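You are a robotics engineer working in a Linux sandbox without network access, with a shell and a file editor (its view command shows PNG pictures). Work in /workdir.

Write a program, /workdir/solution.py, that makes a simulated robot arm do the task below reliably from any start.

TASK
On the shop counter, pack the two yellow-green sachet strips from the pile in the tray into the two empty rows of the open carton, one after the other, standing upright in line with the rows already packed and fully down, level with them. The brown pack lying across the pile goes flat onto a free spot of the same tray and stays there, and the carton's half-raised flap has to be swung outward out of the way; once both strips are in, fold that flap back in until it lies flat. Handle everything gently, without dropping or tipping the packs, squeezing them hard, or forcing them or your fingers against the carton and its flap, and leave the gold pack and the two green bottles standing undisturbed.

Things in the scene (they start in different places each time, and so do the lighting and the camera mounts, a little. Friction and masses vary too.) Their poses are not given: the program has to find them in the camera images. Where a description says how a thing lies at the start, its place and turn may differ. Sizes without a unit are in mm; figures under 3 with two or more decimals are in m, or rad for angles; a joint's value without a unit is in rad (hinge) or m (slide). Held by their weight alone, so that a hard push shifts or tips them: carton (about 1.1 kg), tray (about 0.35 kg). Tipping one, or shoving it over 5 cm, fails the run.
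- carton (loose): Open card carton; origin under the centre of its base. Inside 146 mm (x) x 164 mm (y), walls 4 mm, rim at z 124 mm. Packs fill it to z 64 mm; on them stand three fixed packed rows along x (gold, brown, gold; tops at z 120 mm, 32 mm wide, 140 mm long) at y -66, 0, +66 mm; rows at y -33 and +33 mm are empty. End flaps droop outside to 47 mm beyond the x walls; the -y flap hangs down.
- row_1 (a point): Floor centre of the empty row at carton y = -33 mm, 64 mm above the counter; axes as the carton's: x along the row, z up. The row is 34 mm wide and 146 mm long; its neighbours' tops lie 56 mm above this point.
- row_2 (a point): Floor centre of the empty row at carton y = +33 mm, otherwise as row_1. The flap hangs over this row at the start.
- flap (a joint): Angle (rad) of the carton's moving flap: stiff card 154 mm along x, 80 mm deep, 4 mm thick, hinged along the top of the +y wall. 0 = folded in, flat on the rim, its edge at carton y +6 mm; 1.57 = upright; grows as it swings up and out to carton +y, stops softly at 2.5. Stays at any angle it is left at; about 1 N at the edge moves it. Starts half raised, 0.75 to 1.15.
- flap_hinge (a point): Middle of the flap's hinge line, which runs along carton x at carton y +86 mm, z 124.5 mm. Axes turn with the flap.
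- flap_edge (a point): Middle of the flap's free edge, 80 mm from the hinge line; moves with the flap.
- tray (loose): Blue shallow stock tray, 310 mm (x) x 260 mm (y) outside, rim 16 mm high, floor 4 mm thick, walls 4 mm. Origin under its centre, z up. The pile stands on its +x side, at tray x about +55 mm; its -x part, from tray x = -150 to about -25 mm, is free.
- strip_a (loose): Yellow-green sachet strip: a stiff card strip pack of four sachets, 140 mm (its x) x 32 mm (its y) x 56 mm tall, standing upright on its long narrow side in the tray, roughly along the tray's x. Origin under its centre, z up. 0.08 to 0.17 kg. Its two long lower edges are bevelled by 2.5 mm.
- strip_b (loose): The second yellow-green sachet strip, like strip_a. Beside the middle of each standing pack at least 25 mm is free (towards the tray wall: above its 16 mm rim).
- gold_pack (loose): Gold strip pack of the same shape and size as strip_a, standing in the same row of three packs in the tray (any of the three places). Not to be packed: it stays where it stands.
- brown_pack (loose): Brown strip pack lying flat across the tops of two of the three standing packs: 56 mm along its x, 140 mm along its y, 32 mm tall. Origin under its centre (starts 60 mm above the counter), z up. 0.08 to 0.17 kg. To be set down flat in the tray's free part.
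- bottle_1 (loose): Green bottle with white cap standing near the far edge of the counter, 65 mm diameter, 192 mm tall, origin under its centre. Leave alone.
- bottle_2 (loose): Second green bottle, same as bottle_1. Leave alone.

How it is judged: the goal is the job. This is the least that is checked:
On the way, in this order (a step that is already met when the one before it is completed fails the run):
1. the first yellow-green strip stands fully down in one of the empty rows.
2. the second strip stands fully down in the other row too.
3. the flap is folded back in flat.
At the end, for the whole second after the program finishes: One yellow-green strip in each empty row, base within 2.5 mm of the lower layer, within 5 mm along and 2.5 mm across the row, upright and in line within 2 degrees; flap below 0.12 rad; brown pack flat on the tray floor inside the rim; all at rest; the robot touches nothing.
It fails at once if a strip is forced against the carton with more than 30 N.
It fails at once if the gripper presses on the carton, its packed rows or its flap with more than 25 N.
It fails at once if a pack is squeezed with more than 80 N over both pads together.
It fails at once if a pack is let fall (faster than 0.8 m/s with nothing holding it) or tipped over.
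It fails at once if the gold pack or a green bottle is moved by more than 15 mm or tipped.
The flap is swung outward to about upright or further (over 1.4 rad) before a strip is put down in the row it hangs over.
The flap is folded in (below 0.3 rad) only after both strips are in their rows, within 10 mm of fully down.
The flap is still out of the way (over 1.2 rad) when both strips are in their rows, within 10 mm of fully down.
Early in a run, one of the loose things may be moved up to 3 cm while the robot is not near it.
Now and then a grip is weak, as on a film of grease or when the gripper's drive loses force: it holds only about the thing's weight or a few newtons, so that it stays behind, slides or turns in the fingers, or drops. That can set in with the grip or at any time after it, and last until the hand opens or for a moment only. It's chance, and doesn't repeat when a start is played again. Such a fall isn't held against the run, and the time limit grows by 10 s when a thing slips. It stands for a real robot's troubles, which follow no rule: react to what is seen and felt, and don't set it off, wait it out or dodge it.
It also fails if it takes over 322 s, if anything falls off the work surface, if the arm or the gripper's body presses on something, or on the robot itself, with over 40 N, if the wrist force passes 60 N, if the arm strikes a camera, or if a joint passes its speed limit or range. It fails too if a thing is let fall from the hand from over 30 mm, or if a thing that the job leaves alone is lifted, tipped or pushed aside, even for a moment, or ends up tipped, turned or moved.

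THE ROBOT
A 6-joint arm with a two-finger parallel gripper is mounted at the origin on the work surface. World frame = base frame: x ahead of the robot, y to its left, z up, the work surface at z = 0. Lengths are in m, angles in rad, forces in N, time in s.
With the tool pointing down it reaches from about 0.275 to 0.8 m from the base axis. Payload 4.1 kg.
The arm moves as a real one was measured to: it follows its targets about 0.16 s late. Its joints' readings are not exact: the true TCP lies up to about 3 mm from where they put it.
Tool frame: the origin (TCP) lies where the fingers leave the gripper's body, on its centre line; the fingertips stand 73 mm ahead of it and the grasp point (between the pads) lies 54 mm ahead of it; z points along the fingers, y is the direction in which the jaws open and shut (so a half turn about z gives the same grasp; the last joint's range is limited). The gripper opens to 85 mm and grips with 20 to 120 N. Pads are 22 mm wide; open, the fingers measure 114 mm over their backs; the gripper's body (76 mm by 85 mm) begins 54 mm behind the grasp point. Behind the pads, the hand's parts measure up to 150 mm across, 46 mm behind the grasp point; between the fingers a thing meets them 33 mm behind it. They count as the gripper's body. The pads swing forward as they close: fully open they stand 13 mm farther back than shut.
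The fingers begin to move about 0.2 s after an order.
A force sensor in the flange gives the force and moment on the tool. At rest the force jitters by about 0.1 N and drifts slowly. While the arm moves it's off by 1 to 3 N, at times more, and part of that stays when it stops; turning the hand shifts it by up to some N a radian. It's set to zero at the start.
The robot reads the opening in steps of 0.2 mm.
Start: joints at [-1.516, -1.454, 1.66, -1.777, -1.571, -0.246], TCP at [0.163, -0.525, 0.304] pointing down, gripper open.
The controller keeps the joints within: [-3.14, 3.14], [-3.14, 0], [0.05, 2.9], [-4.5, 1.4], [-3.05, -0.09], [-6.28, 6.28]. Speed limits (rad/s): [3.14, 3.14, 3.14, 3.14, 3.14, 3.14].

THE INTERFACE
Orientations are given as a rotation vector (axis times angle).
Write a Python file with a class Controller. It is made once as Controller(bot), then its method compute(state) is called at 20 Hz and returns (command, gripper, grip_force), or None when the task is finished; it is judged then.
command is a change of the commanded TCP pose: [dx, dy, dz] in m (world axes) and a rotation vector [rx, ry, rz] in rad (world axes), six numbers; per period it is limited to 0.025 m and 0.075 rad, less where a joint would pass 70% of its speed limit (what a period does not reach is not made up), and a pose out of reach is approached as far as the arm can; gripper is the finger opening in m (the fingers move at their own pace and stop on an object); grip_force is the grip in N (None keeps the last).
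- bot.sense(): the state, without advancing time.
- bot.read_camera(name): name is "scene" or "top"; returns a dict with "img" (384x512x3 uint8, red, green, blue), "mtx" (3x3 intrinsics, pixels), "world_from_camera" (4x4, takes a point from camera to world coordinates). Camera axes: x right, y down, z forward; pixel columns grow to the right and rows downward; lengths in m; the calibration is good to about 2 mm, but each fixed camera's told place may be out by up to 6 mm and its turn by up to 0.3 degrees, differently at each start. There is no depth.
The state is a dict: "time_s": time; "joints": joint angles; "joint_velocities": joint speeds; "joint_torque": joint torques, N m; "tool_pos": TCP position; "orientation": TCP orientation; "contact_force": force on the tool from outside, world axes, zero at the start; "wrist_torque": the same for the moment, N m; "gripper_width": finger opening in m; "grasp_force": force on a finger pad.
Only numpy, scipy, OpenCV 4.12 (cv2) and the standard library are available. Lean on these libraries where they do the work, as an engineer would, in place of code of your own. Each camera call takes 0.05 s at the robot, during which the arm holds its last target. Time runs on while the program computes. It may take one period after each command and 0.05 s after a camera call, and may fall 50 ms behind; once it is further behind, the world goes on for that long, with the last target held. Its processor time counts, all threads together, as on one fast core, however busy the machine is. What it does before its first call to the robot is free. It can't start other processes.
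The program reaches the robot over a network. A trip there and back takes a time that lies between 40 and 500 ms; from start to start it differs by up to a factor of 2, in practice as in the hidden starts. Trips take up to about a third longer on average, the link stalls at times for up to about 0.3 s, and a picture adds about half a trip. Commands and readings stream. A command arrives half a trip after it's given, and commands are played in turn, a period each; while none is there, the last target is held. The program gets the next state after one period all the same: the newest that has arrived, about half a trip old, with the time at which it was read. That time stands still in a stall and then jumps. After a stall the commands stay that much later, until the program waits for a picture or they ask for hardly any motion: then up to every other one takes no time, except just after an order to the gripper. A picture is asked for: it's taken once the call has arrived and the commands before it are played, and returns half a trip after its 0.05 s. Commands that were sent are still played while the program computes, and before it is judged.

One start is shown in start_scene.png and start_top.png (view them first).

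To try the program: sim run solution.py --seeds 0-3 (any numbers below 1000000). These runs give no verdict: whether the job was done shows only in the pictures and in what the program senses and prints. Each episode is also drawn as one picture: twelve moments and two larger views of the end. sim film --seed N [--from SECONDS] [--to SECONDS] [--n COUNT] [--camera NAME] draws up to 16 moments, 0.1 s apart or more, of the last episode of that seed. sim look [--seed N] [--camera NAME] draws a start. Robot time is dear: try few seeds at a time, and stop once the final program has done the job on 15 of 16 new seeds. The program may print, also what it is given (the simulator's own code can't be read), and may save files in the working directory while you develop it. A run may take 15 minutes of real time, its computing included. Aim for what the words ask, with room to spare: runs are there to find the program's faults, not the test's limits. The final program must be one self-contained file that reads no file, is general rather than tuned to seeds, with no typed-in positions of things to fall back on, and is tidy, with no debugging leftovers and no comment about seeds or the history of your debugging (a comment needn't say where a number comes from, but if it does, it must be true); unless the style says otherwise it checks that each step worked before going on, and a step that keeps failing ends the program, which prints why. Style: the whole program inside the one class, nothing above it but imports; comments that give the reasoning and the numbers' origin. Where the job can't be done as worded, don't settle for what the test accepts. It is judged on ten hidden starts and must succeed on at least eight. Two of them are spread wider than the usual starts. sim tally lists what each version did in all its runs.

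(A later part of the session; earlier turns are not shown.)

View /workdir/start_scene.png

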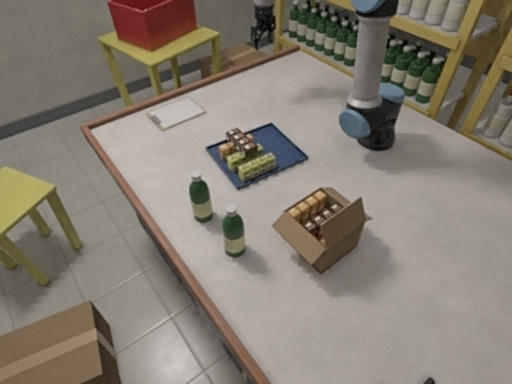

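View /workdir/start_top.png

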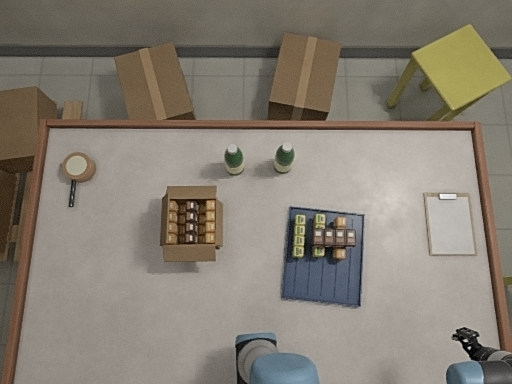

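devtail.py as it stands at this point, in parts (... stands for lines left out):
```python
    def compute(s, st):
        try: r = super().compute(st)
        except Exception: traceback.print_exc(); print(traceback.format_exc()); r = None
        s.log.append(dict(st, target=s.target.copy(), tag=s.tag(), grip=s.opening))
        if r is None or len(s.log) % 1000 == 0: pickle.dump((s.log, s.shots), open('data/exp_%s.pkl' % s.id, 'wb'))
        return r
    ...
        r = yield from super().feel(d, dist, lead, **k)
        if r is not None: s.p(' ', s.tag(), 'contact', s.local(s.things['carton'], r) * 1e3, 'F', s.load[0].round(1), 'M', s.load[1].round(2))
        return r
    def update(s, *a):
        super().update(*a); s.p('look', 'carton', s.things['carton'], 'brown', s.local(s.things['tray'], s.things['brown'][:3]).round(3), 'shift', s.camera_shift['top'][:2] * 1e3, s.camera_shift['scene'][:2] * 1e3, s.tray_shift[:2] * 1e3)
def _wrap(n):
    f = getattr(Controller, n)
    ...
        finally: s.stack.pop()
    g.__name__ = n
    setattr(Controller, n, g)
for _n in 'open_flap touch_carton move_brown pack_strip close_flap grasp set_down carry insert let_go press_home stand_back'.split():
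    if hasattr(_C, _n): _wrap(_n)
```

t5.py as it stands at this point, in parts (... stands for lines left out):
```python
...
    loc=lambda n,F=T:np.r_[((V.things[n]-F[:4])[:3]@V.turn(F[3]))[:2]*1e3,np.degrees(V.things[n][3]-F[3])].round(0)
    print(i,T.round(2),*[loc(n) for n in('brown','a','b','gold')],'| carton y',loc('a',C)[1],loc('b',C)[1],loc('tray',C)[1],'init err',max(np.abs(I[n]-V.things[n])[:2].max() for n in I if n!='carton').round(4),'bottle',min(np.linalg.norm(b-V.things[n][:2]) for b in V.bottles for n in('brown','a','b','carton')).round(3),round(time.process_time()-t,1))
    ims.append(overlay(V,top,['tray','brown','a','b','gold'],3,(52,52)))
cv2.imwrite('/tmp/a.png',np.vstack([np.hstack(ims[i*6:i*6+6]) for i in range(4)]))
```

```bash
cd /workdir; cp solution.py v1.py; cat > solution.py <<'E'
import functools

import cv2
import numpy as np
from scipy import ndimage, optimize
from scipy.spatial.transform import Rotation


class Controller:
    """Packs two sachet strips into a carton and folds its flap in.

    Things are found by fitting box models to the pictures. The cameras are out by up to a
    centimetre while a row leaves 1 mm on either side of a strip, so the carton is then located
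    by touch, which also corrects the cameras.

    Actions are generators that yield once per control period. Lengths are in m. A pose is
    (x, y, z, yaw) of a thing's origin; the carton's has the flap angle as a fifth number.
    Positions of the hand are those of its fingertips, and the hand always points down.
    """

    class Retry(Exception):
        """A step did not work: look again and repeat it."""

    class WeakGrip(Exception):
        """The pads have lost much of their force."""

    class GiveUp(Exception):
        """The job cannot be finished."""

    # Sizes given with the task.
    STRIP = np.array([0.140, 0.032, 0.056])
    BROWN = np.array([0.056, 0.140, 0.032])
    TRAY_INSIDE, TRAY_FLOOR, PILE_TOP = np.array([0.151, 0.126]), 0.004, 0.060
    ROWS = (-0.033, 0.033)
    ROW_FLOOR, ROW_TOP, RIM, END_WALL = 0.064, 0.120, 0.124, 0.073
    HINGE, FLAP, CARD = np.array([0.0, 0.086, 0.1245]), 0.080, 0.004
    HALF_PAD, FINGER, HALF_HAND = 0.011, 0.0145, 0.075
    PERIOD = 0.05

    DOWN = np.array([0.0, 0.0, -1.0])
    # Per pad: about 50 N over both, where 80 N is allowed.
    GRIP = 25.0
    # How far down a pack the pads reach. No finger fits beside a strip in its row, so this is
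    # also how far the strip must slide at the end: enough for a firm hold, and no more.
    BITE = 0.017
    # Over the second row the knuckles reach 22 mm past the hinge, 62 mm above it. The flap
    # clears them from 1.92 rad on; opening it much further would overhang a nearby tray.
    FLAP_OPEN, FLAP_CLEAR = 2.05, 1.92
    # Height that clears the bottles (0.192) and the upright flap (0.205) by 30 mm.
    TRAVEL = 0.235
    # From the force sensor to the fingertips: moment over force, measured in sideways touches.
    SENSOR_LEVER = 0.25
    # Cell size of the bird's-eye maps, about one pixel of the top camera.
    CELL = 0.003
    TRIES = 4

    def __init__(self, bot):
        self.bot = bot
        self.state = bot.sense()
        self.adopt_measured_pose()
        self.opening = 0.0
        self.held = None  # width of the pack in the hand
        self.load = None  # force and moment of the last contact
        self.origin = None  # where the last strip was picked up
        self.things = {}
        self.bottles = []
        self.filled = []  # y of the rows whose strip has been felt to be fully down
        self.unchecked_row = None  # y of a row in which a strip is seen but has not been felt
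        self.camera_shift = {"top": np.zeros(3), "scene": np.zeros(3)}
        self.tray_shift = np.zeros(3)
        self.height_error = 0.0
        self.steps = self.job()

    def compute(self, state):
        self.state = state
        try:
            next(self.steps)
        except StopIteration:
            return None
        except self.GiveUp as reason:
            print(f"Giving up: {reason}.")
            return None
        position, attitude = self.sent
        self.sent = self.target, self.attitude
        command = np.r_[self.target - position, (self.attitude * attitude.inv()).as_rotvec()]
        return command, self.opening, self.GRIP

    # ---------------------------------------------------------------- the job

    def job(self):
        self.survey(align=True)
        steps = (self.open_flap, self.touch_carton, self.move_brown, self.make_room,
                 self.pack_strip, self.pack_strip, self.close_flap)
        for step in steps:
            yield from self.attempt(step)
        print("Done: both strips are packed and the flap is folded in.")

    def attempt(self, step):
        for _ in range(self.TRIES):
            try:
                yield from step()
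                return
            except self.Retry as reason:
                failure = f"{step.__name__}: {reason}"
                print(f"At {self.state['time_s']:.0f} s, {failure}.")
                self.held = None
                yield from self.look()
        raise self.GiveUp(f"{self.TRIES} tries failed, the last at {failure}")

    def open_flap(self):
        """Push the flap out with the flat side of the shut fingers.

        The fingers follow the circle of the flap's edge, 16 mm below it. They meet the edge
        wherever it is, and it does not rub along them, which could jam a low flap.
        """
        def arc(angle):
            edge = self.HINGE + self.FLAP * np.array([0, -np.cos(angle), np.sin(angle)])
            return self.place(self.things["carton"], edge - [0, self.HALF_PAD, 0.016])

        carton = self.things["carton"]
        first = max(0.5, carton[4] - 0.5)
        self.opening = 0.0
        yield from self.travel(arc(first), carton[3] - np.pi / 2)
        # The carton may have been moved meanwhile; the oblique camera sees under the hand.
        self.track_carton(self.photograph("scene"))
        start = arc(first) - 0.020 * self.turn(carton[3])[:, 1]
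        yield from self.move([*start[:2], self.TRAVEL], 0.15)
        yield from self.move(start, 0.12)
        yield from self.move(arc(first), 0.06)
        # Past upright the fingertip pushes below the edge, which puts the flap 0.12 rad ahead.
        last = self.FLAP_OPEN - 0.12
        if not (yield from self.sweep(arc, first, last)):
            raise self.Retry("the flap was not felt")
        self.things["carton"][4] = self.FLAP_OPEN
        yield from self.move(arc(last) - 0.010 * self.turn(carton[3])[:, 1], 0.06)
        yield from self.look()
        if self.things["carton"][4] < self.FLAP_CLEAR:
            raise self.Retry("the flap is not far enough out")

    def touch_carton(self):
        """Feel the middle row's top, an end wall and the row's side, then correct the cameras.

        The carton slides at about 4 N, so each sideways touch moves it by a millimetre. It stays
        where the fingers leave it, and pushes through its middle hardly turn it.
        """
        carton = self.things["carton"]
        along, across, _ = self.turn(carton[3]).T
        self.opening = 0.0
        above = self.place(carton, [0, 0, self.ROW_TOP + 0.004])
        yield from self.travel(above, carton[3])
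        yield from self.move(above, 0.12)
        top = yield from self.touch(self.DOWN, 0.008, self.lead(9))
        self.height_error += top[2] - self.ROW_TOP

        yield from self.move(above, 0.05)
        yield from self.straddle_middle_row()
        middle = self.tip()
        yield from self.move(middle - 0.048 * along, 0.06)
        wall = yield from self.touch(-along, 0.028, 0.0015)
        carton[:3] += along * ((wall - carton[:3]) @ along + self.END_WALL - self.HALF_PAD)
        middle += along * ((carton[:3] - middle) @ along)
        yield from self.move(middle, 0.06)
        side = yield from self.touch(across, 0.024, 0.0012)
        carton[:3] += across * ((side - carton[:3]) @ across - self.play())
        yield from self.move([*carton[:2], middle[2]], 0.05)

        yield from self.stand_back()
        self.survey(align=True, felt=carton[:3].copy())

    def straddle_middle_row(self):
        """Dip one finger into each empty row; at 52 mm each has 10 mm of room to either side."""
        yield from self.set_fingers(0.052)
        yield from self.move([*self.tip()[:2], self.ROW_TOP + 0.002], 0.05)
        yield from self.straddle(self.ROW_TOP, 0.006, force=14)

    def play(self):
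        """Gap between each pad and a row that is centred between them."""
        return (self.state["gripper_width"] - self.STRIP[1]) / 2

    def move_brown(self):
        if self.brown_is_down():
            return
        tray, brown = self.things["tray"], self.things["brown"]
        below = self.BROWN[2] - self.BITE
        grasp = np.r_[brown[:2], brown[2] + below, brown[3] - np.pi / 2]
        # High enough to pass over the pile even if the pack slides to the very fingertips.
        height = self.PILE_TOP + self.BROWN[2] + 0.003
        yield from self.pick(grasp, self.BROWN[0], self.BROWN[0] + 0.020, height)
        # Here the opened fingers stay inside the rim and the knuckles miss the standing packs.
        spot = self.place(tray, [-0.098, 0, self.TRAY_FLOOR + below])
        yield from self.move([*spot[:2], height], 0.15, tray[3] - np.pi / 2)
        yield from self.set_down(spot, self.BROWN[0] + 0.008)

        yield from self.look()
        if not self.brown_is_down():
            raise self.Retry("the brown pack is not flat in the free part of the tray")
        # The jaws centred the pack along the tray. Where it now appears gives the camera's
        # remaining error in the one direction in which they cannot centre a strip.
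        along = self.turn(tray[3])[:, 0]
        error = (spot - self.things["brown"][:3]) @ along
        if abs(error) < 0.007:
            self.tray_shift = error * along

    def brown_is_down(self):
        """It lies flat if it overlaps neither the tray's rim nor the end of a standing pack."""
        tray = self.things["tray"]
        corners = self.local(tray, self.place(self.things["brown"], self.box_faces(self.BROWN)[0]))
        pile = min(self.local(tray, self.things[name][:3])[0] for name in ["gold"] + self.loose_strips())
        inside = (np.abs(corners[:, :2]) < self.TRAY_INSIDE).all()
        return inside and corners[:, 0].max() < pile - self.STRIP[0] / 2 - 0.003

    def make_room(self):
        """If a strip stands too near the carton for the hand, ease the carton away from it."""
        carton = self.things["carton"]
        push = max((self.room_lacking(self.things[name]) for name in self.loose_strips()), key=abs)
        if abs(push) < 0.001:
            return
        if abs(push) > 0.035:
            raise self.GiveUp("a strip stands too near the carton to be gripped")
        across = self.turn(carton[3])[:, 1]
        yield from self.travel(carton, carton[3])
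        yield from self.straddle_middle_row()
        yield from self.move(self.tip() + across * (push + np.sign(push) * (self.play() + 0.002)), 0.015)
        yield from self.move(self.tip() - across * np.sign(push) * self.play(), 0.05)
        yield from self.look()
        if any(abs(self.room_lacking(self.things[name])) > 0.002 for name in self.loose_strips()):
            raise self.Retry("the carton is still too near a strip")

    def room_lacking(self, strip):
        """How far along its y the carton must move to let the hand down on this strip."""
        carton = self.things["carton"]
        x, y, z = self.local(carton, strip[:3])
        # The end flaps reach to x = 0.124 and the hand is 38 mm thick to either side.
        if abs(x) > 0.162 or z > self.ROW_FLOOR:
            return 0.0
        # On the -y side the hanging flap stands 8 mm off the wall at the knuckles' height.
        overhang = -self.FLAP * np.cos(carton[4]) + self.CARD if y > 0 else 0.008
        return -np.sign(y) * max(0.0, self.HINGE[1] + overhang + self.HALF_HAND - abs(y))

    def pack_strip(self):
        if self.things["carton"][4] < self.FLAP_CLEAR:
            yield from self.open_flap()
        row = self.unchecked_row
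        if row is None:
            row = next(y for y in self.ROWS if y not in self.filled)
            yield from self.fetch_strip(row)
            yield from self.insert()
            yield from self.let_slide(self.STRIP[1] + 0.005)
            yield from self.press_home(row, self.ROW_TOP + 0.0035)
        else:
            # A strip fell in by itself, and may be caught anywhere up to the rim.
            self.opening = 0.0
            carton = self.things["carton"]
            yield from self.travel(self.place(carton, [0, row, 0]), carton[3])
            yield from self.press_home(row, self.RIM + self.STRIP[2] + 0.003)
        self.filled.append(row)
        yield from self.look()

    def loose_strips(self):
        return [name for name in self.things if name.startswith("strip")]

    def fetch_strip(self, row):
        """Bring the strip nearest to the carton over the row."""
        carton = self.things["carton"]
        name = min(self.loose_strips(), key=lambda name: np.linalg.norm(self.things[name][:2] - carton[:2]))
        strip = self.things[name]
        if abs(self.room_lacking(strip)) > 0.004:
            yield from self.make_room()
            raise self.Retry("the carton stood in the hand's way")
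        # Each finger goes down the middle of the gap on its side.
        right, left = self.gaps_beside(name)
        opening = self.STRIP[1] + (left + right) / 2 - self.FINGER
        grasp = self.place(strip, [0, (left - right) / 4, self.STRIP[2] - self.BITE])
        grasp = np.r_[grasp + self.tray_shift, strip[3]]
        if strip[2] < self.ROW_FLOOR:
            self.origin = grasp
        # Clear of the rim even if the strip slides to the very fingertips.
        hover = self.place(carton, [0, row, self.RIM + self.STRIP[2] + 0.001])
        height = max(self.carrying_height(grasp[:3], hover), grasp[2] + 0.02)
        yield from self.pick(grasp, self.STRIP[1], opening, height)
        yield from self.move([*hover[:2], height], 0.3, carton[3])
        yield from self.move(hover, 0.12)

    def gaps_beside(self, name):
        """Free width to the right and left of a strip's middle; 37 mm is all a finger needs."""
        gaps = [0.037, 0.037]
        for other in {"gold", *self.loose_strips()} - {name}:
            axis = self.place(self.things[other], np.linspace([-0.07, 0, 0], [0.07, 0, 0], 15))
            x, y, _ = self.local(self.things[name], axis).T
            for offset in y[np.abs(x) < 0.03]:
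                side = int(offset > 0)
                gaps[side] = min(gaps[side], max(abs(offset) - self.STRIP[1], 0.022))
        return gaps

    def carrying_height(self, start, end):
        """Carry a strip low, unless the flap or a bottle is in the way."""
        carton = self.things["carton"]
        swept = np.linspace(start, end, 20)[:, None] + np.outer(np.linspace(-0.07, 0.07, 5), self.turn(carton[3])[:, 0])
        # Half a bottle, half a strip and 30 mm for the bottle's rough position.
        near_bottle = any(np.linalg.norm(swept[..., :2] - bottle, axis=2).min() < 0.08 for bottle in self.bottles)
        behind_flap = self.local(carton, swept)[..., 1].max() > self.HINGE[1] - self.STRIP[1] / 2
        return self.RIM + self.STRIP[2] + 0.001 + (self.FLAP + 0.002 if near_bottle or behind_flap else 0)

    def insert(self):
        """Lower the held strip until the fingertips are 1 mm above the neighbouring rows."""
        axes = self.turn(self.things["carton"][3])
        below = self.STRIP[2] - self.BITE
        # 6 mm down between the rows the bevels are past and nothing is left to catch on.
        entered = self.ROW_TOP - 0.006 + below
        for _ in range(5):
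            contact = yield from self.feel(self.DOWN, self.tip()[2] - entered, self.lead(18), limit=2.0)
            if contact is None:
                contact = yield from self.feel(self.DOWN, self.tip()[2] - self.ROW_TOP - 0.001, 0.004, limit=6.0)
                if contact is None or contact[2] < self.ROW_TOP + 0.004:
                    return
                break
            # An end wall pushes straight up, far from the middle; a bevel pushes sideways.
            force = self.load[0] @ axes
            where = self.contact_offset(below) @ axes
            if abs(where[0]) > 0.03 and abs(force[1]) < 0.4 * force[2]:
                step = -0.003 * np.sign(where[0]) * axes[:, 0]
            else:
                step = 0.0015 * np.sign(force[1]) * axes[:, 1]
            yield from self.move(contact + [0, 0, 0.003], 0.03)
            yield from self.move(self.tip() + step, 0.03)
        yield from self.put_back()
        raise self.Retry("the strip did not go into its row")

    def press_home(self, row, height):
        """Come down on the strip with shut fingers and check that it is level with the rows."""
        carton = self.things["carton"]
        yield from self.move(self.place(carton, [0, row, height]), 0.08)
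        yield from self.settle()
        yield from self.set_fingers(0.0)
        if self.state["gripper_width"] > self.STRIP[1] / 2:
            # It has not slid down and is still between the fingers.
            yield from self.set_fingers(self.STRIP[1] + 0.005)
            yield from self.move(self.tip() + [0, 0, self.BITE + 0.004], 0.08)
            yield from self.settle()
            yield from self.set_fingers(0.0)
        distance = self.tip()[2] - self.ROW_TOP + 0.003
        top = yield from self.feel(self.DOWN, distance, self.lead(8 if distance < 0.01 else 14), limit=3.0, pads=False)
        if top is None:
            raise self.Retry("no strip was felt in the row")
        if top[2] < self.ROW_TOP + 0.0015:
            return
        if top[2] > self.ROW_TOP + 0.008:
            yield from self.move(top + [0, 0, 0.004], 0.05)
            yield from self.set_fingers(0.052)
            yield from self.straddle(top[2], min(self.BITE, top[2] - self.ROW_TOP - 0.003), force=14)
            yield from self.grip(self.STRIP[1])
            yield from self.put_back()
        raise self.Retry("the strip stands proud of its row")

    def put_back(self):
        """Return the held strip to where it stood, so that it can be gripped afresh."""
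        # It may hang askew, with one end up to 30 mm lower than usual.
        askew = 0.03
        height = self.carrying_height(self.tip(), self.origin[:3]) + askew
        yield from self.move([*self.tip()[:2], height], 0.06)
        yield from self.move([*self.origin[:2], height], 0.25, self.origin[3])
        yield from self.set_down(self.origin[:3], self.STRIP[1] + 0.010, askew)

    def close_flap(self):
        """Push the flap over from behind, then press it onto the rim with the fingertips."""
        carton = self.things["carton"]

        def arc(angle):
            # The fingertips' corner stays on the flap's back, 16 mm in from its edge. While the
            # flap leans outward its edge meets the fingers first, so they keep further out.
            out, up = -np.cos(angle), np.sin(angle)
            corner = (self.FLAP - 0.016) * np.array([0, out, up]) + self.CARD * np.array([0, up, -out])
            return self.place(carton, self.HINGE + corner + [0, self.HALF_PAD + 0.016 * max(out, 0), 0])

        first = max(carton[4], 0.3)
        start = arc(first) + 0.012 * self.turn(carton[3])[:, 1]
        self.opening = 0.0
        yield from self.travel(start, carton[3] - np.pi / 2)
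        yield from self.move(start, 0.08)
        yield from self.move(arc(first), 0.04)
        yield from self.sweep(arc, first, 0.06)
        flat = yield from self.feel(self.DOWN, 0.008, self.lead(7), limit=3.5, pads=False)
        if flat is None:
            raise self.Retry("the flap was not felt on the rim")
        carton[4] = 0.0
        # 3 mm here are 0.05 rad.
        if flat[2] > self.HINGE[2] + self.CARD + 0.003:
            raise self.Retry("the flap does not lie flat")
        yield from self.stand_back()

    # ---------------------------------------------------------------- gripping

    def pick(self, grasp, size, opening, height):
        """Grip a pack of this width and lift it. If the grip weakens, put it down and grip anew."""
        self.opening = opening
        yield from self.travel(grasp, grasp[3])
        yield from self.move(grasp[:3] + [0, 0, self.BITE + 0.004], 0.15)
        # The pads swing forward as they close, so they stop that much short.
        depth = self.BITE - (self.finger_length(size) - self.finger_length(opening))
        for _ in range(self.TRIES):
            yield from self.straddle(grasp[2] + self.BITE, depth, force=20)
            yield from self.grip(size)
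            spot = self.tip()
            try:
                for _ in self.move([*spot[:2], height], 0.15):
                    if self.state["grasp_force"] < 0.6 * self.GRIP:
                        raise self.WeakGrip
                    yield
                return
            except self.WeakGrip:
                print(f"At {self.state['time_s']:.0f} s the grip went weak: gripping anew.")
                yield from self.set_down(spot, opening)
        raise self.Retry("the grip stays weak")

    def straddle(self, top, depth, force):
        """Lower the open fingers to either side of a pack, stepping aside if one of them lands."""
        jaws = self.attitude.as_matrix()[:, 1]
        for _ in range(self.TRIES):
            contact = yield from self.feel(self.DOWN, self.tip()[2] - (top - depth), self.lead(force))
            if contact is None:
                return
            # A tip lands on the pack itself; the fingers' thicker part, later, on a neighbour.
            side = np.sign(self.contact_offset(0.0) @ jaws) * (1 if contact[2] > top - 0.003 else -1)
            yield from self.move([*contact[:2], max(top, contact[2]) + 0.002], 0.04)
            yield from self.move(self.tip() + 0.004 * side * jaws, 0.04)
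        raise self.Retry("a finger keeps landing on something")

    def grip(self, size):
        opening = self.opening
        yield from self.set_fingers(size - 0.012)
        if abs(self.state["gripper_width"] - size) > 0.004:
            yield from self.set_fingers(opening)
            raise self.Retry("the fingers did not close on a pack of the expected width")
        self.held = size

    def check_grip(self):
        """The fingers are told to close 12 mm past the pack, so its loss shows in their opening."""
        if self.held is not None and self.state["gripper_width"] < self.held - 0.006:
            raise self.Retry("the pack slipped out of the fingers")

    def set_down(self, spot, opening, askew=0.0):
        """Feel for the floor, which comes early if the pack has slid in the fingers, and let go."""
        start = min(self.tip()[2], spot[2] + self.BITE + 0.002 + askew)
        yield from self.move([*spot[:2], start], 0.1)
        contact = yield from self.feel(self.DOWN, start - spot[2] - 0.0015, self.lead(20))
        if contact is None:
            yield from self.feel(self.DOWN, 0.004, self.lead(8))
            self.held = None
            yield from self.set_fingers(opening)
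        else:
            # Only one end may be down, so the other is lowered slowly.
            yield from self.let_slide(opening)

    def let_slide(self, opening):
        """Ease the grip so slowly that the pack slides down between the pads, braked by them."""
        self.held = None
        self.opening = self.state["gripper_width"] + 0.0002
        while self.state["grasp_force"] > 0.05 and self.opening < opening:
            # The pad force was measured to fall by 36 N per mm. Letting it decay over 1.8 s,
            # twice the longest delay of the loop, brings it to the pack's weight at a crawl.
            self.opening += self.PERIOD * max(self.state["grasp_force"] / 36e3 / 1.8, 30e-6)
            yield
        yield from self.set_fingers(opening)

    def set_fingers(self, opening):
        """Wait until the fingers have reached this opening or have stopped on something."""
        self.opening = opening
        began, widths = self.state["time_s"], {}
        while self.state["time_s"] < began + 3.0:
            yield
            widths[self.state["time_s"]] = self.state["gripper_width"]
            recent = list(widths.values())[-4:]
            squeezing = opening < recent[-1] and self.state["grasp_force"] > 1.0
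            if abs(recent[-1] - opening) < 0.0005 or (squeezing and len(recent) == 4 and np.ptp(recent) < 0.0005):
                return

    # ---------------------------------------------------------------- feeling

    def feel(self, direction, distance, lead, limit=2.5, pads=True):
        """Creep along a direction; return where the fingertips made contact, or None.

        The target is never more than `lead` ahead of the last position read. That bounds the
        push however late the readings are. Contact is a force over `limit`, or any force on the
        pads of an empty hand, whose reading is far quieter than the wrist's.
        """
        yield from self.settle()
        readings = []
        for _ in range(4):
            readings.append(self.wrench())
            yield
        zero, start, ahead = np.mean(readings, axis=0), self.target, 0.0
        while True:
            self.check_grip()
            readings = [readings[-1], self.wrench()]
            reached = (self.state["tool_pos"] - start) @ direction
            on_pads = pads and self.held is None and self.state["grasp_force"] > 0.05
            if on_pads or np.linalg.norm((np.mean(readings, axis=0) - zero)[0]) > limit:
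                break
            if reached > distance - 0.0003:
                return None
            ahead = np.clip(reached + lead, ahead, min(distance, ahead + lead / 6))
            self.target = start + ahead * direction
            yield
        # Let the commands that are on their way play out, then take the pressure off.
        began = self.state["time_s"]
        while self.state["time_s"] < began + 0.8:
            readings.append(self.wrench())
            yield
        self.load = np.mean(readings[-4:], axis=0) - zero
        self.target = start + ((self.state["tool_pos"] - start) @ direction - 0.0001) * direction
        yield
        return self.tip()

    def touch(self, direction, distance, lead):
        contact = yield from self.feel(direction, distance, lead)
        if contact is None:
            raise self.Retry("nothing was felt where the cameras show the carton")
        return contact

    def lead(self, force):
        """The lead that presses down with this force.

        The arm's stiffness was measured as 9 N/mm at 0.65 m from its base and 20 N/mm at 0.45 m,
        which goes with the inverse square of that distance.
        """
        return force * (self.target[:2] @ self.target[:2]) / 4000

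    def wrench(self):
        return np.array([self.state["contact_force"], self.state["wrist_torque"]])

    def contact_offset(self, below):
        """How far off the hand's axis the last contact lay, given its depth below the fingertips."""
        force, moment = self.load
        moment = moment - np.cross((self.SENSOR_LEVER + below) * self.DOWN, force)
        return np.array([-moment[1], moment[0], 0.0]) / max(force[2], 1.0)

    def sweep(self, arc, first, last):
        """Follow an arc of flap angles at 0.44 rad/s; return whether the flap is felt at its end."""
        for angle in np.linspace(first, last, int(abs(last - first) / 0.022) + 2):
            self.target = arc(angle) + self.tip_offset()
            yield
        felt = False
        for _ in self.settle():
            felt |= self.state["grasp_force"] > 0.02
            yield
        return felt

    # ---------------------------------------------------------------- moving the arm

    @staticmethod
    def finger_length(opening):
        """A pad swings on a link: 71.2 mm ahead of the TCP when shut (measured), 13 mm less when open."""
        return 0.0144 + np.sqrt(0.057 ** 2 - (opening / 2 - 0.005) ** 2)

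    def tip_offset(self):
        opening = self.opening if self.held is None else self.held
        return np.array([0, 0, self.finger_length(opening) + self.height_error])

    def tip(self):
        return self.target - self.tip_offset()

    def adopt_measured_pose(self):
        self.target = np.array(self.state["tool_pos"], float)
        self.attitude = Rotation.from_rotvec(self.state["orientation"])
        self.sent = self.target, self.attitude

    def move(self, tip, speed, yaw=None, round_base=False):
        """Move smoothly, in a straight line or round the base. At yaw 0 the jaws lie along y."""
        start, end, attitude = self.target, tip + self.tip_offset(), self.attitude
        spin = np.zeros(3)
        if yaw is not None:
            spin = (Rotation.from_euler("xz", [np.pi, yaw]) * attitude.inv()).as_rotvec()
        radii, bearings = np.hypot([start[0], end[0]], [start[1], end[1]]), np.arctan2([start[1], end[1]], [start[0], end[0]])
        length = np.linalg.norm(end - start)
        # The profile peaks at 1.5 times its mean speed. The last joint turns by the hand's spin
        # plus the base's; 1.4 rad/s keeps it from being cut short. Acceleration is 1 m/s^2.
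        duration = max(1.5 * length / speed, 1.5 * (np.linalg.norm(spin) + np.ptp(bearings)) / 1.4, np.sqrt(6 * length))
        for t in np.linspace(0, 1, int(duration / self.PERIOD) + 2)[1:]:
            self.check_grip()
            share = t * t * (3 - 2 * t)
            self.target = start + share * (end - start)
            if round_base:
                radius, bearing = np.interp(share, [0, 1], radii), np.interp(share, [0, 1], bearings)
                self.target[:2] = radius * np.cos(bearing), radius * np.sin(bearing)
            self.attitude = Rotation.from_rotvec(share * spin) * attitude
            yield

    def lag(self):
        return np.linalg.norm(self.state["tool_pos"] - self.target)

    def settle(self):
        began = self.state["time_s"]
        while self.lag() > 0.0002 and self.state["time_s"] < began + 2.5:
            self.check_grip()
            yield

    def travel(self, point, yaw):
        """Bring the empty hand over a point, above everything on the counter."""
        if self.tip()[2] < self.TRAVEL - 0.02:
            yield from self.move([*self.tip()[:2], self.TRAVEL], 0.2)
        for speed in (0.35, 0.08):
            yield from self.move([*point[:2], self.TRAVEL], speed, yaw, round_base=True)
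            yield from self.settle()
            if self.lag() < 0.001:
                return
            # What the arm could not follow is not made up, so go on from where it is.
            self.adopt_measured_pose()
        raise self.GiveUp("the arm cannot reach the place")

    def stand_back(self):
        """Park beside the base, on the nearer side, where the arm hides nothing from either camera."""
        yield from self.travel([0.17, np.copysign(0.29, self.target[1])], None)

    # ---------------------------------------------------------------- finding the things

    def look(self):
        yield from self.stand_back()
        self.survey()

    def survey(self, align=False, felt=None):
        """Find everything anew. The top camera places things; the oblique one adds the heights."""
        top, scene = self.photograph("top"), self.photograph("scene")
        self.find_tray(top)
        if "carton" not in self.things:
            self.find_carton(top)
        self.track_carton(top)
        if align:
            self.align_cameras(top, scene, felt)
            self.find_tray(top)
        # From above the flap can appear edge-on, so its angle needs both views.
        self.things["carton"] = self.fit([top, scene], "carton", self.things["carton"], [4])
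        self.find_packs(top, scene)

    def align_cameras(self, top, scene, felt):
        """Shift both cameras so that they show the carton where it was felt, or else at one place."""
        carton = self.things["carton"]
        oblique = carton
        for _ in range(2):
            oblique = self.fit([scene], "carton", oblique, [0, 1, 3, 4])
        # The top camera counts for more: an error in its height hardly shifts what it sees.
        position = 0.6 * carton[:3] + 0.4 * oblique[:3] if felt is None else felt
        self.camera_shift["top"] += position - carton[:3]
        self.camera_shift["scene"] += position - oblique[:3]
        carton[:3] = position

    def find_tray(self, top):
        guess = self.blob(top, self.coloured(top, "blue"), z=0.012, narrowest=0.009)
        self.things["tray"] = self.fit([top], "tray", guess, [0, 1, 3])

    def card_pixels(self, view):
        """+1 where the carton or its contents may be, -1 elsewhere, 0 on the tray and its packs."""
        tray = self.outline(view, self.place(self.things["tray"], self.box_faces([0.31, 0.26, 0.06])))
        card = self.coloured(view, "warm") | self.coloured(view, "strip")
        return (2 * card.astype(np.float32) - 1) * (1 - tray) * view["free"]

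    def find_carton(self, top):
        # 50 mm is wider than the counter's wooden edge; the flap starts near 0.95 rad.
        pose = np.r_[self.blob(top, self.card_pixels(top) > 0, z=0.11, narrowest=0.05), 0.95]
        self.things["carton"] = self.fit([top], "carton", pose, [0, 1, 3, 4])

    def track_carton(self, view):
        """Slide the carton's silhouette over the picture, by up to 16 pixels (5 cm), then refine."""
        pose, reach = self.things["carton"].copy(), 16
        drawn = self.silhouette(view, "carton")
        u, v, w, h = cv2.boundingRect(drawn)
        area = np.pad(self.card_pixels(view), reach)[v:v + h + 2 * reach, u:u + w + 2 * reach]
        match = cv2.matchTemplate(area, drawn[v:v + h, u:u + w].astype(np.float32), cv2.TM_CCORR)
        # Hidden parts can make several places equally good; the nearest of those wins.
        moves = np.argwhere(match >= 0.99 * match.max())[:, ::-1] - reach
        moved = moves[np.linalg.norm(moves, axis=1).argmin()]
        centre = self.project(view, self.place(pose, [0, 0, self.RIM]))
        pose[:2] = self.unproject(view, centre + moved, self.RIM)[:2]
        for _ in range(2):
            pose = self.fit([view], "carton", pose, [0, 1, 3])
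        self.things["carton"] = pose

    def find_packs(self, top, scene):
        self.things = {name: self.things[name] for name in ("tray", "carton")}
        tray = self.things["tray"]
        on_tray = self.outline(top, self.place(tray, self.box_faces([0.30, 0.25, 0.06])))
        shown = 1 - self.silhouette(top, "carton")
        green, warm = self.coloured(top, "strip"), self.coloured(top, "warm") * on_tray * shown
        # Gold and brown have the same hue, but gold is about three times as yellow.
        yellow = top["colour"][..., 2]
        gold = warm * (yellow > 0.55 * np.percentile(yellow[(green | warm) * on_tray > 0], 95))
        aligned = tray[3] + np.arange(-0.4, 0.41, 0.05)

        _, pose = self.search(top, 2.0 * (warm - gold) - 1, 0.06, self.BROWN, aligned)
        # The standing packs begin at about tray x = -0.025; short of that it is on the floor.
        on_pile = self.local(tray, pose[:3])[0] > -0.025
        z = self.PILE_TOP if on_pile else self.TRAY_FLOOR
        pose[:3] = self.unproject(top, self.project(top, pose[:3]), z + 0.02) - [0, 0, 0.02]
        self.things["brown"] = pose
        shown &= 1 - self.outline(top, self.faces("brown", pose, self.eye(top)), 1)

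        _, pose = self.search(top, (2.0 * gold - 1) * shown, 0.04, self.STRIP, aligned)
        self.things["gold"] = np.r_[pose[:2], self.TRAY_FLOOR, pose[3]]

        # Once strips are handled, one that slipped may stand anywhere and at any angle.
        any_yaw = np.arange(-np.pi / 2, np.pi / 2, 0.07)
        score = (2.0 * green - 1) * shown
        self.unchecked_row = None
        for number in range(len(self.ROWS) - len(self.filled)):
            name = f"strip{number}"
            match, pose = self.search(top, score, 0.04, self.STRIP, aligned if on_pile else any_yaw)
            # A strip scores about 0.9 in full view and 0.4 under the brown pack; bare counter -1.
            if match < 0.15:
                self.find_strip_on_carton(top, scene, name, any_yaw)
                break
            in_tray = (np.abs(self.local(tray, pose[:3])[:2]) < self.TRAY_INSIDE).all()
            self.things[name] = np.r_[pose[:2], self.TRAY_FLOOR * in_tray, pose[3]]
            score[self.outline(top, self.faces(name, self.things[name], self.eye(top)), 2) > 0] = -1

        # The sachets repeat every 35 mm, so the fit first scans along each pack for its start.
        for name in ["brown", "gold"] + self.loose_strips():
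            self.things[name] = self.fit([top], name, self.things[name], [0, 1, 3], scan=int(name == "brown"))
        for name in ["brown"] + self.loose_strips():
            self.things[name] = self.fit([top], name, self.things[name], [0, 1, 3])

    def find_strip_on_carton(self, top, scene, name, yaws):
        """A strip that slipped over the carton either stands on the rows or has gone into one."""
        carton = self.things["carton"]
        score = 2.0 * self.coloured(top, "strip") * self.silhouette(top, "carton") - 1
        for row in self.filled:
            score[self.outline(top, self.place(carton, self.plate(-0.07, 0.07, row - 0.016, row + 0.016, self.ROW_TOP))) > 0] = 0
        match, pose = self.search(top, score, self.ROW_TOP + self.STRIP[2], self.STRIP, yaws)
        if match < 0.15:
            raise self.GiveUp("a strip cannot be seen anywhere")
        # Only if it stands on the rows does the oblique camera show its top at that same place.
        face = self.outline(scene, self.place(pose, self.plate(-0.07, 0.07, -0.012, 0.012, 0.0))) & scene["free"]
        if (self.coloured(scene, "strip") & face).sum() > 0.7 * face.sum():
            self.things[name] = np.r_[pose[:2], self.ROW_TOP, pose[3]]
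            return
        across = self.local(carton, self.unproject(top, self.project(top, pose[:3]), self.ROW_TOP))[1]
        self.unchecked_row = min(set(self.ROWS) - set(self.filled), key=lambda row: abs(row - across))

    def find_bottles(self, top):
        # Their green shoulders are about 0.13 high.
        plan, xy = self.plan(top, self.coloured(top, "bottle"), 0.13)
        plan = cv2.GaussianBlur(plan, (0, 0), 5)
        self.bottles = []
        for _ in range(2):
            self.bottles.append(xy.reshape(-1, 2)[plan.argmax()])
            plan[np.linalg.norm(xy - self.bottles[-1], axis=2) < 0.055] = 0

    # ---------------------------------------------------------------- pictures

    def photograph(self, name):
        """Take a picture and derive colour maps from it; "free" marks what no bottle hides."""
        view = dict(self.bot.read_camera(name), name=name)
        rgb = view["img"].astype(np.float32)
        # White balance on the counter, which is the brighter half of the work area.
        grid = np.array(np.meshgrid(np.linspace(0.3, 0.8, 30), np.linspace(-0.6, 0.6, 50), 0.0)).reshape(3, -1).T
        u, v = np.clip(self.project(view, grid).astype(int), 0, [rgb.shape[1] - 1, rgb.shape[0] - 1]).T
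        samples = rgb[v, u]
        rgb /= np.median(samples[samples.sum(1) >= np.median(samples.sum(1))], axis=0)
        # The cameras blur colour more than brightness; this brings both to about 1.75 pixels.
        light = cv2.GaussianBlur(cv2.cvtColor(rgb, cv2.COLOR_RGB2GRAY), (0, 0), 1.6)
        red = cv2.GaussianBlur(rgb[..., 0] - rgb[..., 1], (0, 0), 0.6)
        yellow = cv2.GaussianBlur(rgb[..., :2].mean(2) - rgb[..., 2], (0, 0), 0.6)
        # Brightness counts for little, because the models cast no shadows.
        view["colour"] = np.dstack([0.2 * light, red, yellow])
        view["hue"] = np.degrees(np.arctan2(yellow, red)) % 360
        view["saturation"] = np.hypot(red, yellow) / (light + 0.1)
        view["free"] = np.ones(light.shape, np.uint8)
        if name == "top":
            self.find_bottles(view)
        circle = np.linspace(0, 2 * np.pi, 12)
        for x, y in self.bottles:
            rings = [np.c_[x + r * np.cos(circle), y + r * np.sin(circle), np.full_like(circle, z)]
                     for r, z in ((0.033, 0), (0.033, 0.13), (0.016, 0.192))]
            view["free"] &= 1 - self.outline(view, np.array(rings), 4)
        return view

    @staticmethod
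    def coloured(view, kind):
        """Pixels of one kind, by hue range and least saturation; glare changes only the latter."""
        low, high, saturation = {"warm": (10, 78, 0.07), "strip": (78, 118, 0.1),
                                 "bottle": (118, 175, 0.08), "blue": (200, 280, 0.06)}[kind]
        return ((view["hue"] > low) & (view["hue"] <= high) & (view["saturation"] > saturation)) * view["free"]

    def plan(self, view, image, z):
        """Resample an image onto the level z of the counter; also return each cell's x and y."""
        x, y = np.meshgrid(np.arange(0.2, 0.9, self.CELL), np.arange(-0.65, 0.65, self.CELL))
        pixels = self.project(view, np.dstack([x, y, np.full_like(x, z)])).astype(np.float32)
        return cv2.remap(image.astype(np.float32), pixels, None, cv2.INTER_LINEAR), np.dstack([x, y])

    def blob(self, view, mask, z, narrowest):
        """Pose of the rectangle round the largest patch. Tray and carton face roughly along x."""
        plan, xy = self.plan(view, mask, z)
        size = round(narrowest / self.CELL) | 1
        labels, count = ndimage.label(cv2.morphologyEx(np.uint8(plan > 0.5), cv2.MORPH_OPEN, np.ones((size, size))))
        if count == 0:
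            raise self.GiveUp("the tray or the carton cannot be seen")
        points = xy[labels == 1 + np.bincount(labels.ravel())[1:].argmax()]
        centre, _, angle = cv2.minAreaRect(points.astype(np.float32))
        return np.array([*centre, 0, np.radians((angle + 45) % 90 - 45)])

    def search(self, view, score, z, size, yaws):
        """Best mean score of a pack-sized rectangle at level z within the arm's reach, and its pose."""
        plan, xy = self.plan(view, score, z)
        in_reach = np.uint8(np.linalg.norm(xy, axis=2) < 0.82)
        half, found = int(np.hypot(*size[:2]) / self.CELL / 2) + 1, []
        for yaw in yaws:
            kernel = np.zeros((2 * half + 1, 2 * half + 1), np.float32)
            box = cv2.boxPoints(((half, half), tuple(size[:2] / self.CELL), np.degrees(yaw)))
            cv2.fillConvexPoly(kernel, np.round(box * 16).astype(np.int32), 1, shift=4)
            _, value, _, (i, j) = cv2.minMaxLoc(cv2.filter2D(plan, -1, kernel / kernel.sum()), in_reach)
            found.append((value, *xy[j, i], z, yaw))
        return max(found)[0], np.array(max(found)[1:])

    def outline(self, view, points, margin=0):
        """Mask of the convex hull of some world points, grown by a margin in pixels."""
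        mask = np.zeros_like(view["free"])
        hull = cv2.convexHull(np.round(self.project(view, points.reshape(-1, 3))).astype(np.int32))
        cv2.fillConvexPoly(mask, hull, 1)
        cv2.polylines(mask, [hull], True, 1, 2 * margin + 1)
        return mask

    def silhouette(self, view, name):
        mask = np.zeros_like(view["free"])
        for quad in self.project(view, self.faces(name, self.things[name], self.eye(view))):
            cv2.fillConvexPoly(mask, np.round(quad).astype(np.int32), 1)
        return mask

    # ---------------------------------------------------------------- model fitting

    def fit(self, views, name, pose, free, scan=None):
        """Adjust the `free` numbers of a pose until the drawn scene best matches the pictures.

        Each face takes whichever colour fits best, so the lighting need not be known. `scan`
        names a number whose start is first picked from a range of 18 mm to either side.
        """
        areas = []
        for view in views:
            mask = self.outline(view, self.faces(name, pose, self.eye(view)), 6) & view["free"]
            u, v, w, h = cv2.boundingRect(mask)
            if w == 0:
                raise self.GiveUp(f"the {name} is out of sight")
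            used = mask[v:v + h, u:u + w] > 0
            areas.append((view, (u, v, w, h), used, view["colour"][v:v + h, u:u + w][used]))
        # Steps along the thing's own axes, each moving its edges by about 1 mm.
        units = np.diag([0.001, 0.001, 0.001, 0.01, 0.02][:len(pose)])
        units[:3, :3] = units[:3, :3] @ self.turn(pose[3]).T
        # The solver's differences are relative: counting from 50 makes them a steady 0.2 steps.
        zero = np.full(len(free), 50.0)

        def misfit(steps):
            things, errors = {**self.things, name: pose + (steps - zero) @ units[free]}, []
            for view, window, used, seen in areas:
                shares = self.render(view, things, window)[:, used].astype(float)
                colours = np.linalg.solve(shares @ shares.T + 0.01 * np.eye(len(shares)), shares @ seen)
                errors.append((shares.T @ colours - seen).ravel())
            return np.concatenate(errors)

        start = zero
        if scan is not None:
            starts = zero + np.outer(np.arange(-18, 19, 4), np.equal(free, scan))
            start = min(starts, key=lambda steps: np.abs(misfit(steps)).sum())
        # The robust loss ignores shadows and clutter; 0.01 is about the pictures' colour noise.
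        result = optimize.least_squares(misfit, start, diff_step=0.004, loss="cauchy", f_scale=0.01,
                                        max_nfev=12, xtol=1e-3, ftol=1e-4)
        return pose + (result.x - zero) @ units[free]

    def render(self, view, things, window):
        """For each face, and last for the background, the share it covers of the window's pixels."""
        eye = self.eye(view)
        u, v, width, height = window

        def depth(name):
            # Packs on top of something hide the rest, and everything hides the tray.
            layer = 2 if name == "tray" else 0 if things[name][2] > 0.03 else 1
            return layer, np.linalg.norm(things[name][:2] - eye[:2])

        quads = np.concatenate([self.faces(name, things[name], eye) for name in sorted(things, key=depth)])
        corners = (self.project(view, quads) - [u, v]).astype(np.float32)
        # Coverage comes from the distances to a face's four sides. Unlike a filled polygon it
        # changes smoothly within a pixel, which the fit needs for a fraction of a millimetre.
        sides = np.roll(corners, -1, 1) - corners
        inward = sides[..., ::-1] * np.float32([1, -1]) / (np.linalg.norm(sides, axis=2, keepdims=True) + 1e-9)
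        offsets = 0.5 - (inward * corners).sum(2)
        lows = np.maximum(np.floor(corners.min(1)).astype(int) - 1, 0)
        highs = np.minimum(np.ceil(corners.max(1)).astype(int) + 2, [width, height])
        uncovered, layers = np.ones((height, width), np.float32), []
        for normals, offset, (u0, v0), (u1, v1) in zip(inward, offsets, lows, highs):
            if u0 < u1 and v0 < v1:
                columns = normals[:, :1] * np.arange(u0, u1, dtype=np.float32)
                lines = normals[:, 1:] * np.arange(v0, v1, dtype=np.float32) + offset[:, None]
                inside = np.clip(columns[:, None, :] + lines[:, :, None], 0, 1).sum(0) - 3
                layers.append(np.zeros_like(uncovered))
                layers[-1][v0:v1, u0:u1] = np.clip(inside, 0, uncovered[v0:v1, u0:u1])
                uncovered -= layers[-1]
        return np.array([cv2.GaussianBlur(layer, (11, 11), 1.75) for layer in layers + [uncovered]])

    def faces(self, name, pose, eye):
        """The thing's four-sided faces that are turned to the eye, each before those it can hide."""
        if name == "tray":
            quads = [self.plate(-0.148, 0.148, -0.123, 0.123, 0.012), *self.box_faces([0.310, 0.260, 0.016])]
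        elif name == "carton":
            quads = self.carton_faces(pose[4], self.local(pose, eye)[1])
        else:
            quads = self.pack_faces(name == "brown")
        quads = self.place(pose, quads)
        normals = np.cross(quads[:, 1] - quads[:, 0], quads[:, 2] - quads[:, 1])
        return quads[(normals * (eye - quads[:, 0])).sum(1) > 0]

    def carton_faces(self, angle, eye_y):
        """The task's sizes, with the droop of the three fixed flaps fitted to pictures."""
        cos, sin = np.cos(angle), np.sin(angle)
        section = [self.HINGE[1:] + [t * sin - r * cos, t * cos + r * sin]
                   for r, t in ((0, 0.003), (self.FLAP, 0.003), (self.FLAP, 0.001), (0, 0.001))]
        flap = [[(0.077, *a), (-0.077, *a), (-0.077, *b), (0.077, *b)] for a, b in zip(section, section[1:])]
        rim = [self.plate(*side, self.RIM) for side in ((0.073, 0.077, -0.086, 0.086), (-0.077, -0.073, -0.086, 0.086),
                                                        (-0.073, 0.073, 0.082, 0.086), (-0.073, 0.073, -0.086, -0.082))]
        fixed = [[(s * 0.077, -s * 0.082, 0.121), (s * 0.123, -s * 0.082, 0.095),
                  (s * 0.123, s * 0.082, 0.095), (s * 0.077, s * 0.082, 0.121)] for s in (1, -1)]
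        fixed.append([(-0.075, -0.086, 0.124), (-0.075, -0.102, 0.069), (0.075, -0.102, 0.069), (0.075, -0.086, 0.124)])
        walls = self.box_faces([0.154, 0.172, self.RIM])[1:]
        rows = [self.pack_faces(False) + [0, y, self.ROW_FLOOR]
                for y in sorted([-0.066, 0, 0.066] + self.filled, key=lambda y: abs(y - eye_y))]
        lining = self.box_faces([0.146, 0.164, self.RIM - self.ROW_FLOOR])[1:, ::-1] + [0, 0, self.ROW_FLOOR]
        floor = [self.plate(-0.073, 0.073, -0.082, 0.082, self.ROW_FLOOR)]
        undersides = np.array(fixed)[:, ::-1]
        return np.concatenate([flap, rim, fixed, walls, *rows, lining, floor, undersides])

    @classmethod
    @functools.cache
    def pack_faces(cls, flat):
        """A pack of four sachets. Its seams and labels, measured in pictures, are its sharpest marks."""
        width, height = (0.056, 0.032) if flat else (0.032, 0.056)
        labels = [cls.plate(x - 0.0105, x + 0.0105, low * width, high * width, height)
                  for x in (np.arange(4) - 1.5) * 0.035 for low, high in ((-0.315, -0.035), (0.035, 0.315))]
        seams = [cls.plate(x - 0.002, x + 0.002, -width / 2, width / 2, height) for x in (-0.035, 0, 0.035)]
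        return np.concatenate([labels, seams, cls.box_faces([0.140, width, height])]) @ cls.turn(np.pi / 2 * flat)

    @staticmethod
    def box_faces(size):
        """Top and four sides of a box standing on its origin, anticlockwise from outside."""
        x, y, z = size[0] / 2, size[1] / 2, size[2]
        ring = [(x, y), (-x, y), (-x, -y), (x, -y)]
        sides = [[(*a, 0), (*b, 0), (*b, z), (*a, z)] for a, b in zip(ring, ring[1:] + ring[:1])]
        return np.array([[(*a, z) for a in ring]] + sides)

    @staticmethod
    def plate(x0, x1, y0, y1, z):
        return [(x1, y1, z), (x0, y1, z), (x0, y0, z), (x1, y0, z)]

    # ---------------------------------------------------------------- geometry

    @staticmethod
    def turn(yaw):
        return Rotation.from_rotvec([0, 0, yaw]).as_matrix()

    def place(self, pose, points):
        """From a thing's frame to the world's."""
        return np.asarray(points, float) @ self.turn(pose[3]).T + pose[:3]

    def local(self, pose, points):
        """From the world's frame to a thing's."""
        return (np.asarray(points, float) - pose[:3]) @ self.turn(pose[3])

    def eye(self, view):
        return view["world_from_camera"][:3, 3] + self.camera_shift[view["name"]]

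    def project(self, view, points):
        rays = (points - self.eye(view)) @ view["world_from_camera"][:3, :3] @ view["mtx"].T
        return rays[..., :2] / rays[..., 2:]

    def unproject(self, view, pixel, z):
        ray = view["world_from_camera"][:3, :3] @ np.linalg.solve(view["mtx"], [*pixel, 1])
        return self.eye(view) + ray * (z - self.eye(view)[2]) / ray[2]
E
python3 - <<'E'
s=open('devtail.py').read()
s=s.replace("def update(s, *a):\n        super().update(*a);","def survey(s, *a, **k):\n        super().survey(*a, **k);")
s=s.replace("grasp set_down carry insert let_go","pick straddle set_down fetch_strip make_room put_back insert let_slide")
s=s.replace("        s.log.append(","        w = s.held is not None and st['grasp_force'] < 15\n        if w and not getattr(s, 'w', 0): s.p('  WEAK', s.tag(), st['grasp_force'], s.tip())\n        s.w = w\n        s.log.append(")
s=s.replace("s.tray_shift[:2] * 1e3)","s.tray_shift[:2] * 1e3, [(s.things[n][2], round(s.room_lacking(s.things[n]), 3)) for n in s.loose_strips() if s.room_lacking(s.things[n]) or s.things[n][2] != .004], s.unchecked_row or '')")
open('devtail.py','w').write(s)
E
cat > t9.py <<'E'
from t6 import *
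from multiprocessing import Pool
def one(d):
    t=time.process_time()
    V=solution.Controller(B(d)); M=[]; S=V.search
    V.search=lambda *a:(lambda r:(M.append(round(r[0],2)),r)[1])(S(*a))
    V.survey(align=True); t=time.process_time()-t
    c=V.things['carton'].copy(); E=[]
    for dx in([.03,0],[0,.03],[-.02,-.02],[0,0]):
        V.things['carton']=c+np.r_[dx,0,0,0]; V.track_carton(V.photograph('scene')); E.append(np.linalg.norm((V.things['carton']-c)[:2])*1e3)
    V.things['carton']=c
    txt=f"{c} {V.camera_shift['top'][:2]*1e3} {M} {np.round(E,1)} {[round(V.room_lacking(V.things[n]),3) for n in V.loose_strips()]} {[np.round(V.gaps_beside(n),3) for n in V.loose_strips()]} {[V.carrying_height(V.things[n][:3],c[:3])>.2 for n in V.loose_strips()]} {V.brown_is_down()} {t:.1f}"
    return txt.replace('np.','').replace('float64','').replace('array',''),overlay(V,V.photograph('top'),[n for n in V.things if n!='carton'],3,(52,52))
R=Pool(4).map(one,D)
for r in R: print(r[0])
ims=[r[1] for r in R]
cv2.imwrite('/tmp/a.png',np.vstack([np.hstack(ims[i*6:i*6+6]) for i in range(4)]))
E
OMP_NUM_THREADS=1 python3 t9.py
```

```text
[ 0.5873 -0.1307  0.      0.1755  1.0209] [ 4.3411 -3.3242] [0.89, 0.6, 0.37, 0.37] [0.1 0.3 0.3 0.3] [(-0.0), (-0.0)] [([0.037, 0.036]), ([0.036, 0.032])] [True_, True_] False 2.3
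[ 0.5495  0.2772  0.     -0.1971  0.9747] [-5.0819 -1.3868] [0.69, 0.18, 0.88, 0.37] [0.  0.  0.1 0.1] [(0.0), (0.0)] [([0.03 , 0.037]), ([0.034, 0.031])] [False_, False_] False 3.6
[ 0.5783  0.1613  0.     -0.1675  0.9034] [-1.7366 -2.7615] [0.6, 0.2, 0.94, 0.36] [0.  0.  0.  0.1] [(0.0), (0.0)] [([0.029, 0.037]), ([0.037, 0.028])] [True_, False_] False 3.5
[ 0.5844 -0.2554  0.      0.0324  0.8338] [0.7149 2.1101] [0.7, 0.21, 0.87, 0.36] [0. 0. 0. 0.] [(-0.0), (-0.0)] [([0.033, 0.037]), ([0.037, 0.037])] [True_, True_] False 2.6
[ 0.5636  0.1197  0.     -0.1666  1.0125] [-2.0686  2.5138] [0.82, 0.61, 0.38, 0.38] [0.5 0.5 0.5 0.5] [(0.0), (0.0)] [([0.037, 0.037]), ([0.037, 0.033])] [False_, False_] False 2.5
[ 0.5333 -0.2725  0.     -0.0923  0.8897] [ 1.5871 -4.0087] [0.82, 0.29, 0.88, 0.4] [0.1 0.1 0.1 0.1] [(-0.0), (-0.0)] [([0.032, 0.037]), ([0.037, 0.037])] [True_, True_] False 2.0
[ 0.6256 -0.1467  0.     -0.1034  0.9763] [-3.5203  1.712 ] [0.66, 0.26, 0.89, 0.39] [0.5 0.5 0.1 0.1] [(-0.0), (-0.0)] [([0.034, 0.037]), ([0.037, 0.037])] [True_, True_] False 2.9
[ 0.5109  0.2683  0.     -0.0507  0.9413] [2.6283 0.4647] [0.71, 0.53, 0.39, 0.32] [0.9 0.5 0.1 0.5] [(0.0), (0.0)] [([0.037, 0.033]), ([0.037, 0.037])] [False_, False_] False 2.4
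[ 0.4691 -0.0724  0.      0.1059  0.8851] [-2.4953  1.4058] [0.72, 0.7, 0.37, 0.35] [0. 0. 0. 0.] [0.0, 0.0] [([0.037, 0.032]), ([0.037, 0.037])] [True_, True_] False 1.8
[0.6711 0.1985 0.     0.1164 0.8113] [2.9276 0.9601] [0.68, 0.78, 0.37, 0.36] [0.5 0.6 0.4 0.5] [0.0, 0.0] [([0.037, 0.037]), ([0.037, 0.029])] [True_, True_] False 3.3
[ 0.5099  0.1737  0.     -0.1419  0.8931] [1.012  2.2098] [0.73, 0.18, 0.91, 0.39] [0.4 0.4 0.2 0.2] [0.0, 0.0] [([0.029, 0.037]), ([0.036, 0.029])] [True_, True_] False 2.7
[ 0.5348  0.2904  0.     -0.1863  0.9192] [ 2.2524 -1.0398] [0.69, 0.19, 0.85, 0.36] [0. 0. 0. 0.] [(0.0), (0.0)] [([0.037, 0.037]), ([0.037, 0.037])] [False_, False_] False 2.2
[ 0.6458 -0.1541  0.     -0.131   0.7985] [ 1.4265 -0.1147] [0.76, 0.64, 0.36, 0.31] [1.8 1.7 1.8 1.8] [(-0.0), (-0.0)] [([0.037, 0.032]), ([0.037, 0.037])] [True_, True_] False 2.6
[ 0.4479 -0.1492  0.     -0.0971  0.9689] [-4.1609 -0.8703] [0.8, 0.72, 0.38, 0.37] [0.  0.  0.1 0. ] [(-0.0), (-0.0)] [([0.037, 0.037]), ([0.037, 0.033])] [True_, True_] False 3.0
[ 0.5349  0.1843  0.     -0.1266  0.7651] [1.9813 0.4581] [0.73, 0.24, 0.96, 0.39] [0.1 0.1 0.1 0.1] [(0.0), (0.0)] [([0.033, 0.037]), ([0.032, 0.032])] [False_, False_] False 3.0
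[ 0.4795  0.244   0.     -0.1803  0.8655] [0.7243 0.0304] [0.48, 0.68, 0.35, 0.35] [0.2 0.2 0.2 0.2] [0.0, 0.0] [([0.037, 0.034]), ([0.034, 0.035])] [False_, False_] False 1.7
[ 0.4698  0.1362  0.     -0.0504  1.0417] [ 5.1579 -2.2933] [0.9, 0.79, 0.42, 0.4] [0. 0. 0. 0.] [(0.0), (0.0)] [([0.037, 0.028]), ([0.037, 0.037])] [False_, False_] False 3.2
[ 0.596  -0.34    0.     -0.0602  0.7585] [4.9955 6.6962] [0.7, 0.29, 0.87, 0.4] [2.3 2.4 2.5 2.3] [(-0.0), (-0.0)] [([0.03 , 0.037]), ([0.037, 0.037])] [True_, True_] False 2.6
[ 0.5115 -0.2553  0.     -0.1641  0.9309] [1.379  1.7019] [0.46, 0.49, 0.25, 0.2] [1.5 2.1 1.5 1.4] [(-0.0), (-0.0)] [([0.037, 0.031]), ([0.037, 0.037])] [True_, True_] False 3.0
[ 0.5616 -0.1828  0.     -0.1703  0.9471] [-3.5896 -1.0703] [0.61, 0.25, 0.82, 0.38] [0.6 0.5 0.1 0.3] [(-0.0), (-0.0)] [([0.034, 0.037]), ([0.033, 0.034])] [True_, True_] False 2.6
[ 0.6052  0.1795  0.     -0.1663  0.9466] [-2.8899 -2.7151] [0.53, 0.1, 0.87, 0.3] [0.4 0.3 0.3 0.4] [(0.0), (0.0)] [([0.03 , 0.037]), ([0.037, 0.031])] [False_, False_] False 2.4
[ 0.5329 -0.1941  0.      0.0166  1.0084] [-0.3462 -0.0048] [0.69, 0.66, 0.35, 0.32] [0.1 0.9 0.7 0.1] [(-0.0), (-0.0)] [([0.033, 0.034]), ([0.037, 0.033])] [True_, True_] False 2.5
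[ 0.6034 -0.0584  0.      0.0579  1.0679] [-1.4924  3.3012] [0.64, 0.12, 0.79, 0.33] [0.1 0.1 0.1 0.1] [(-0.0), (-0.0)] [([0.035, 0.037]), ([0.036, 0.035])] [True_, True_] False 3.2
[ 0.6453  0.1727  0.     -0.1626  0.9734] [-0.9108  1.9218] [0.46, 0.13, 0.91, 0.35] [0.1 0.1 0.1 0.1] [(0.0), (0.0)] [([0.034, 0.037]), ([0.037, 0.034])] [False_, False_] False 2.1
```

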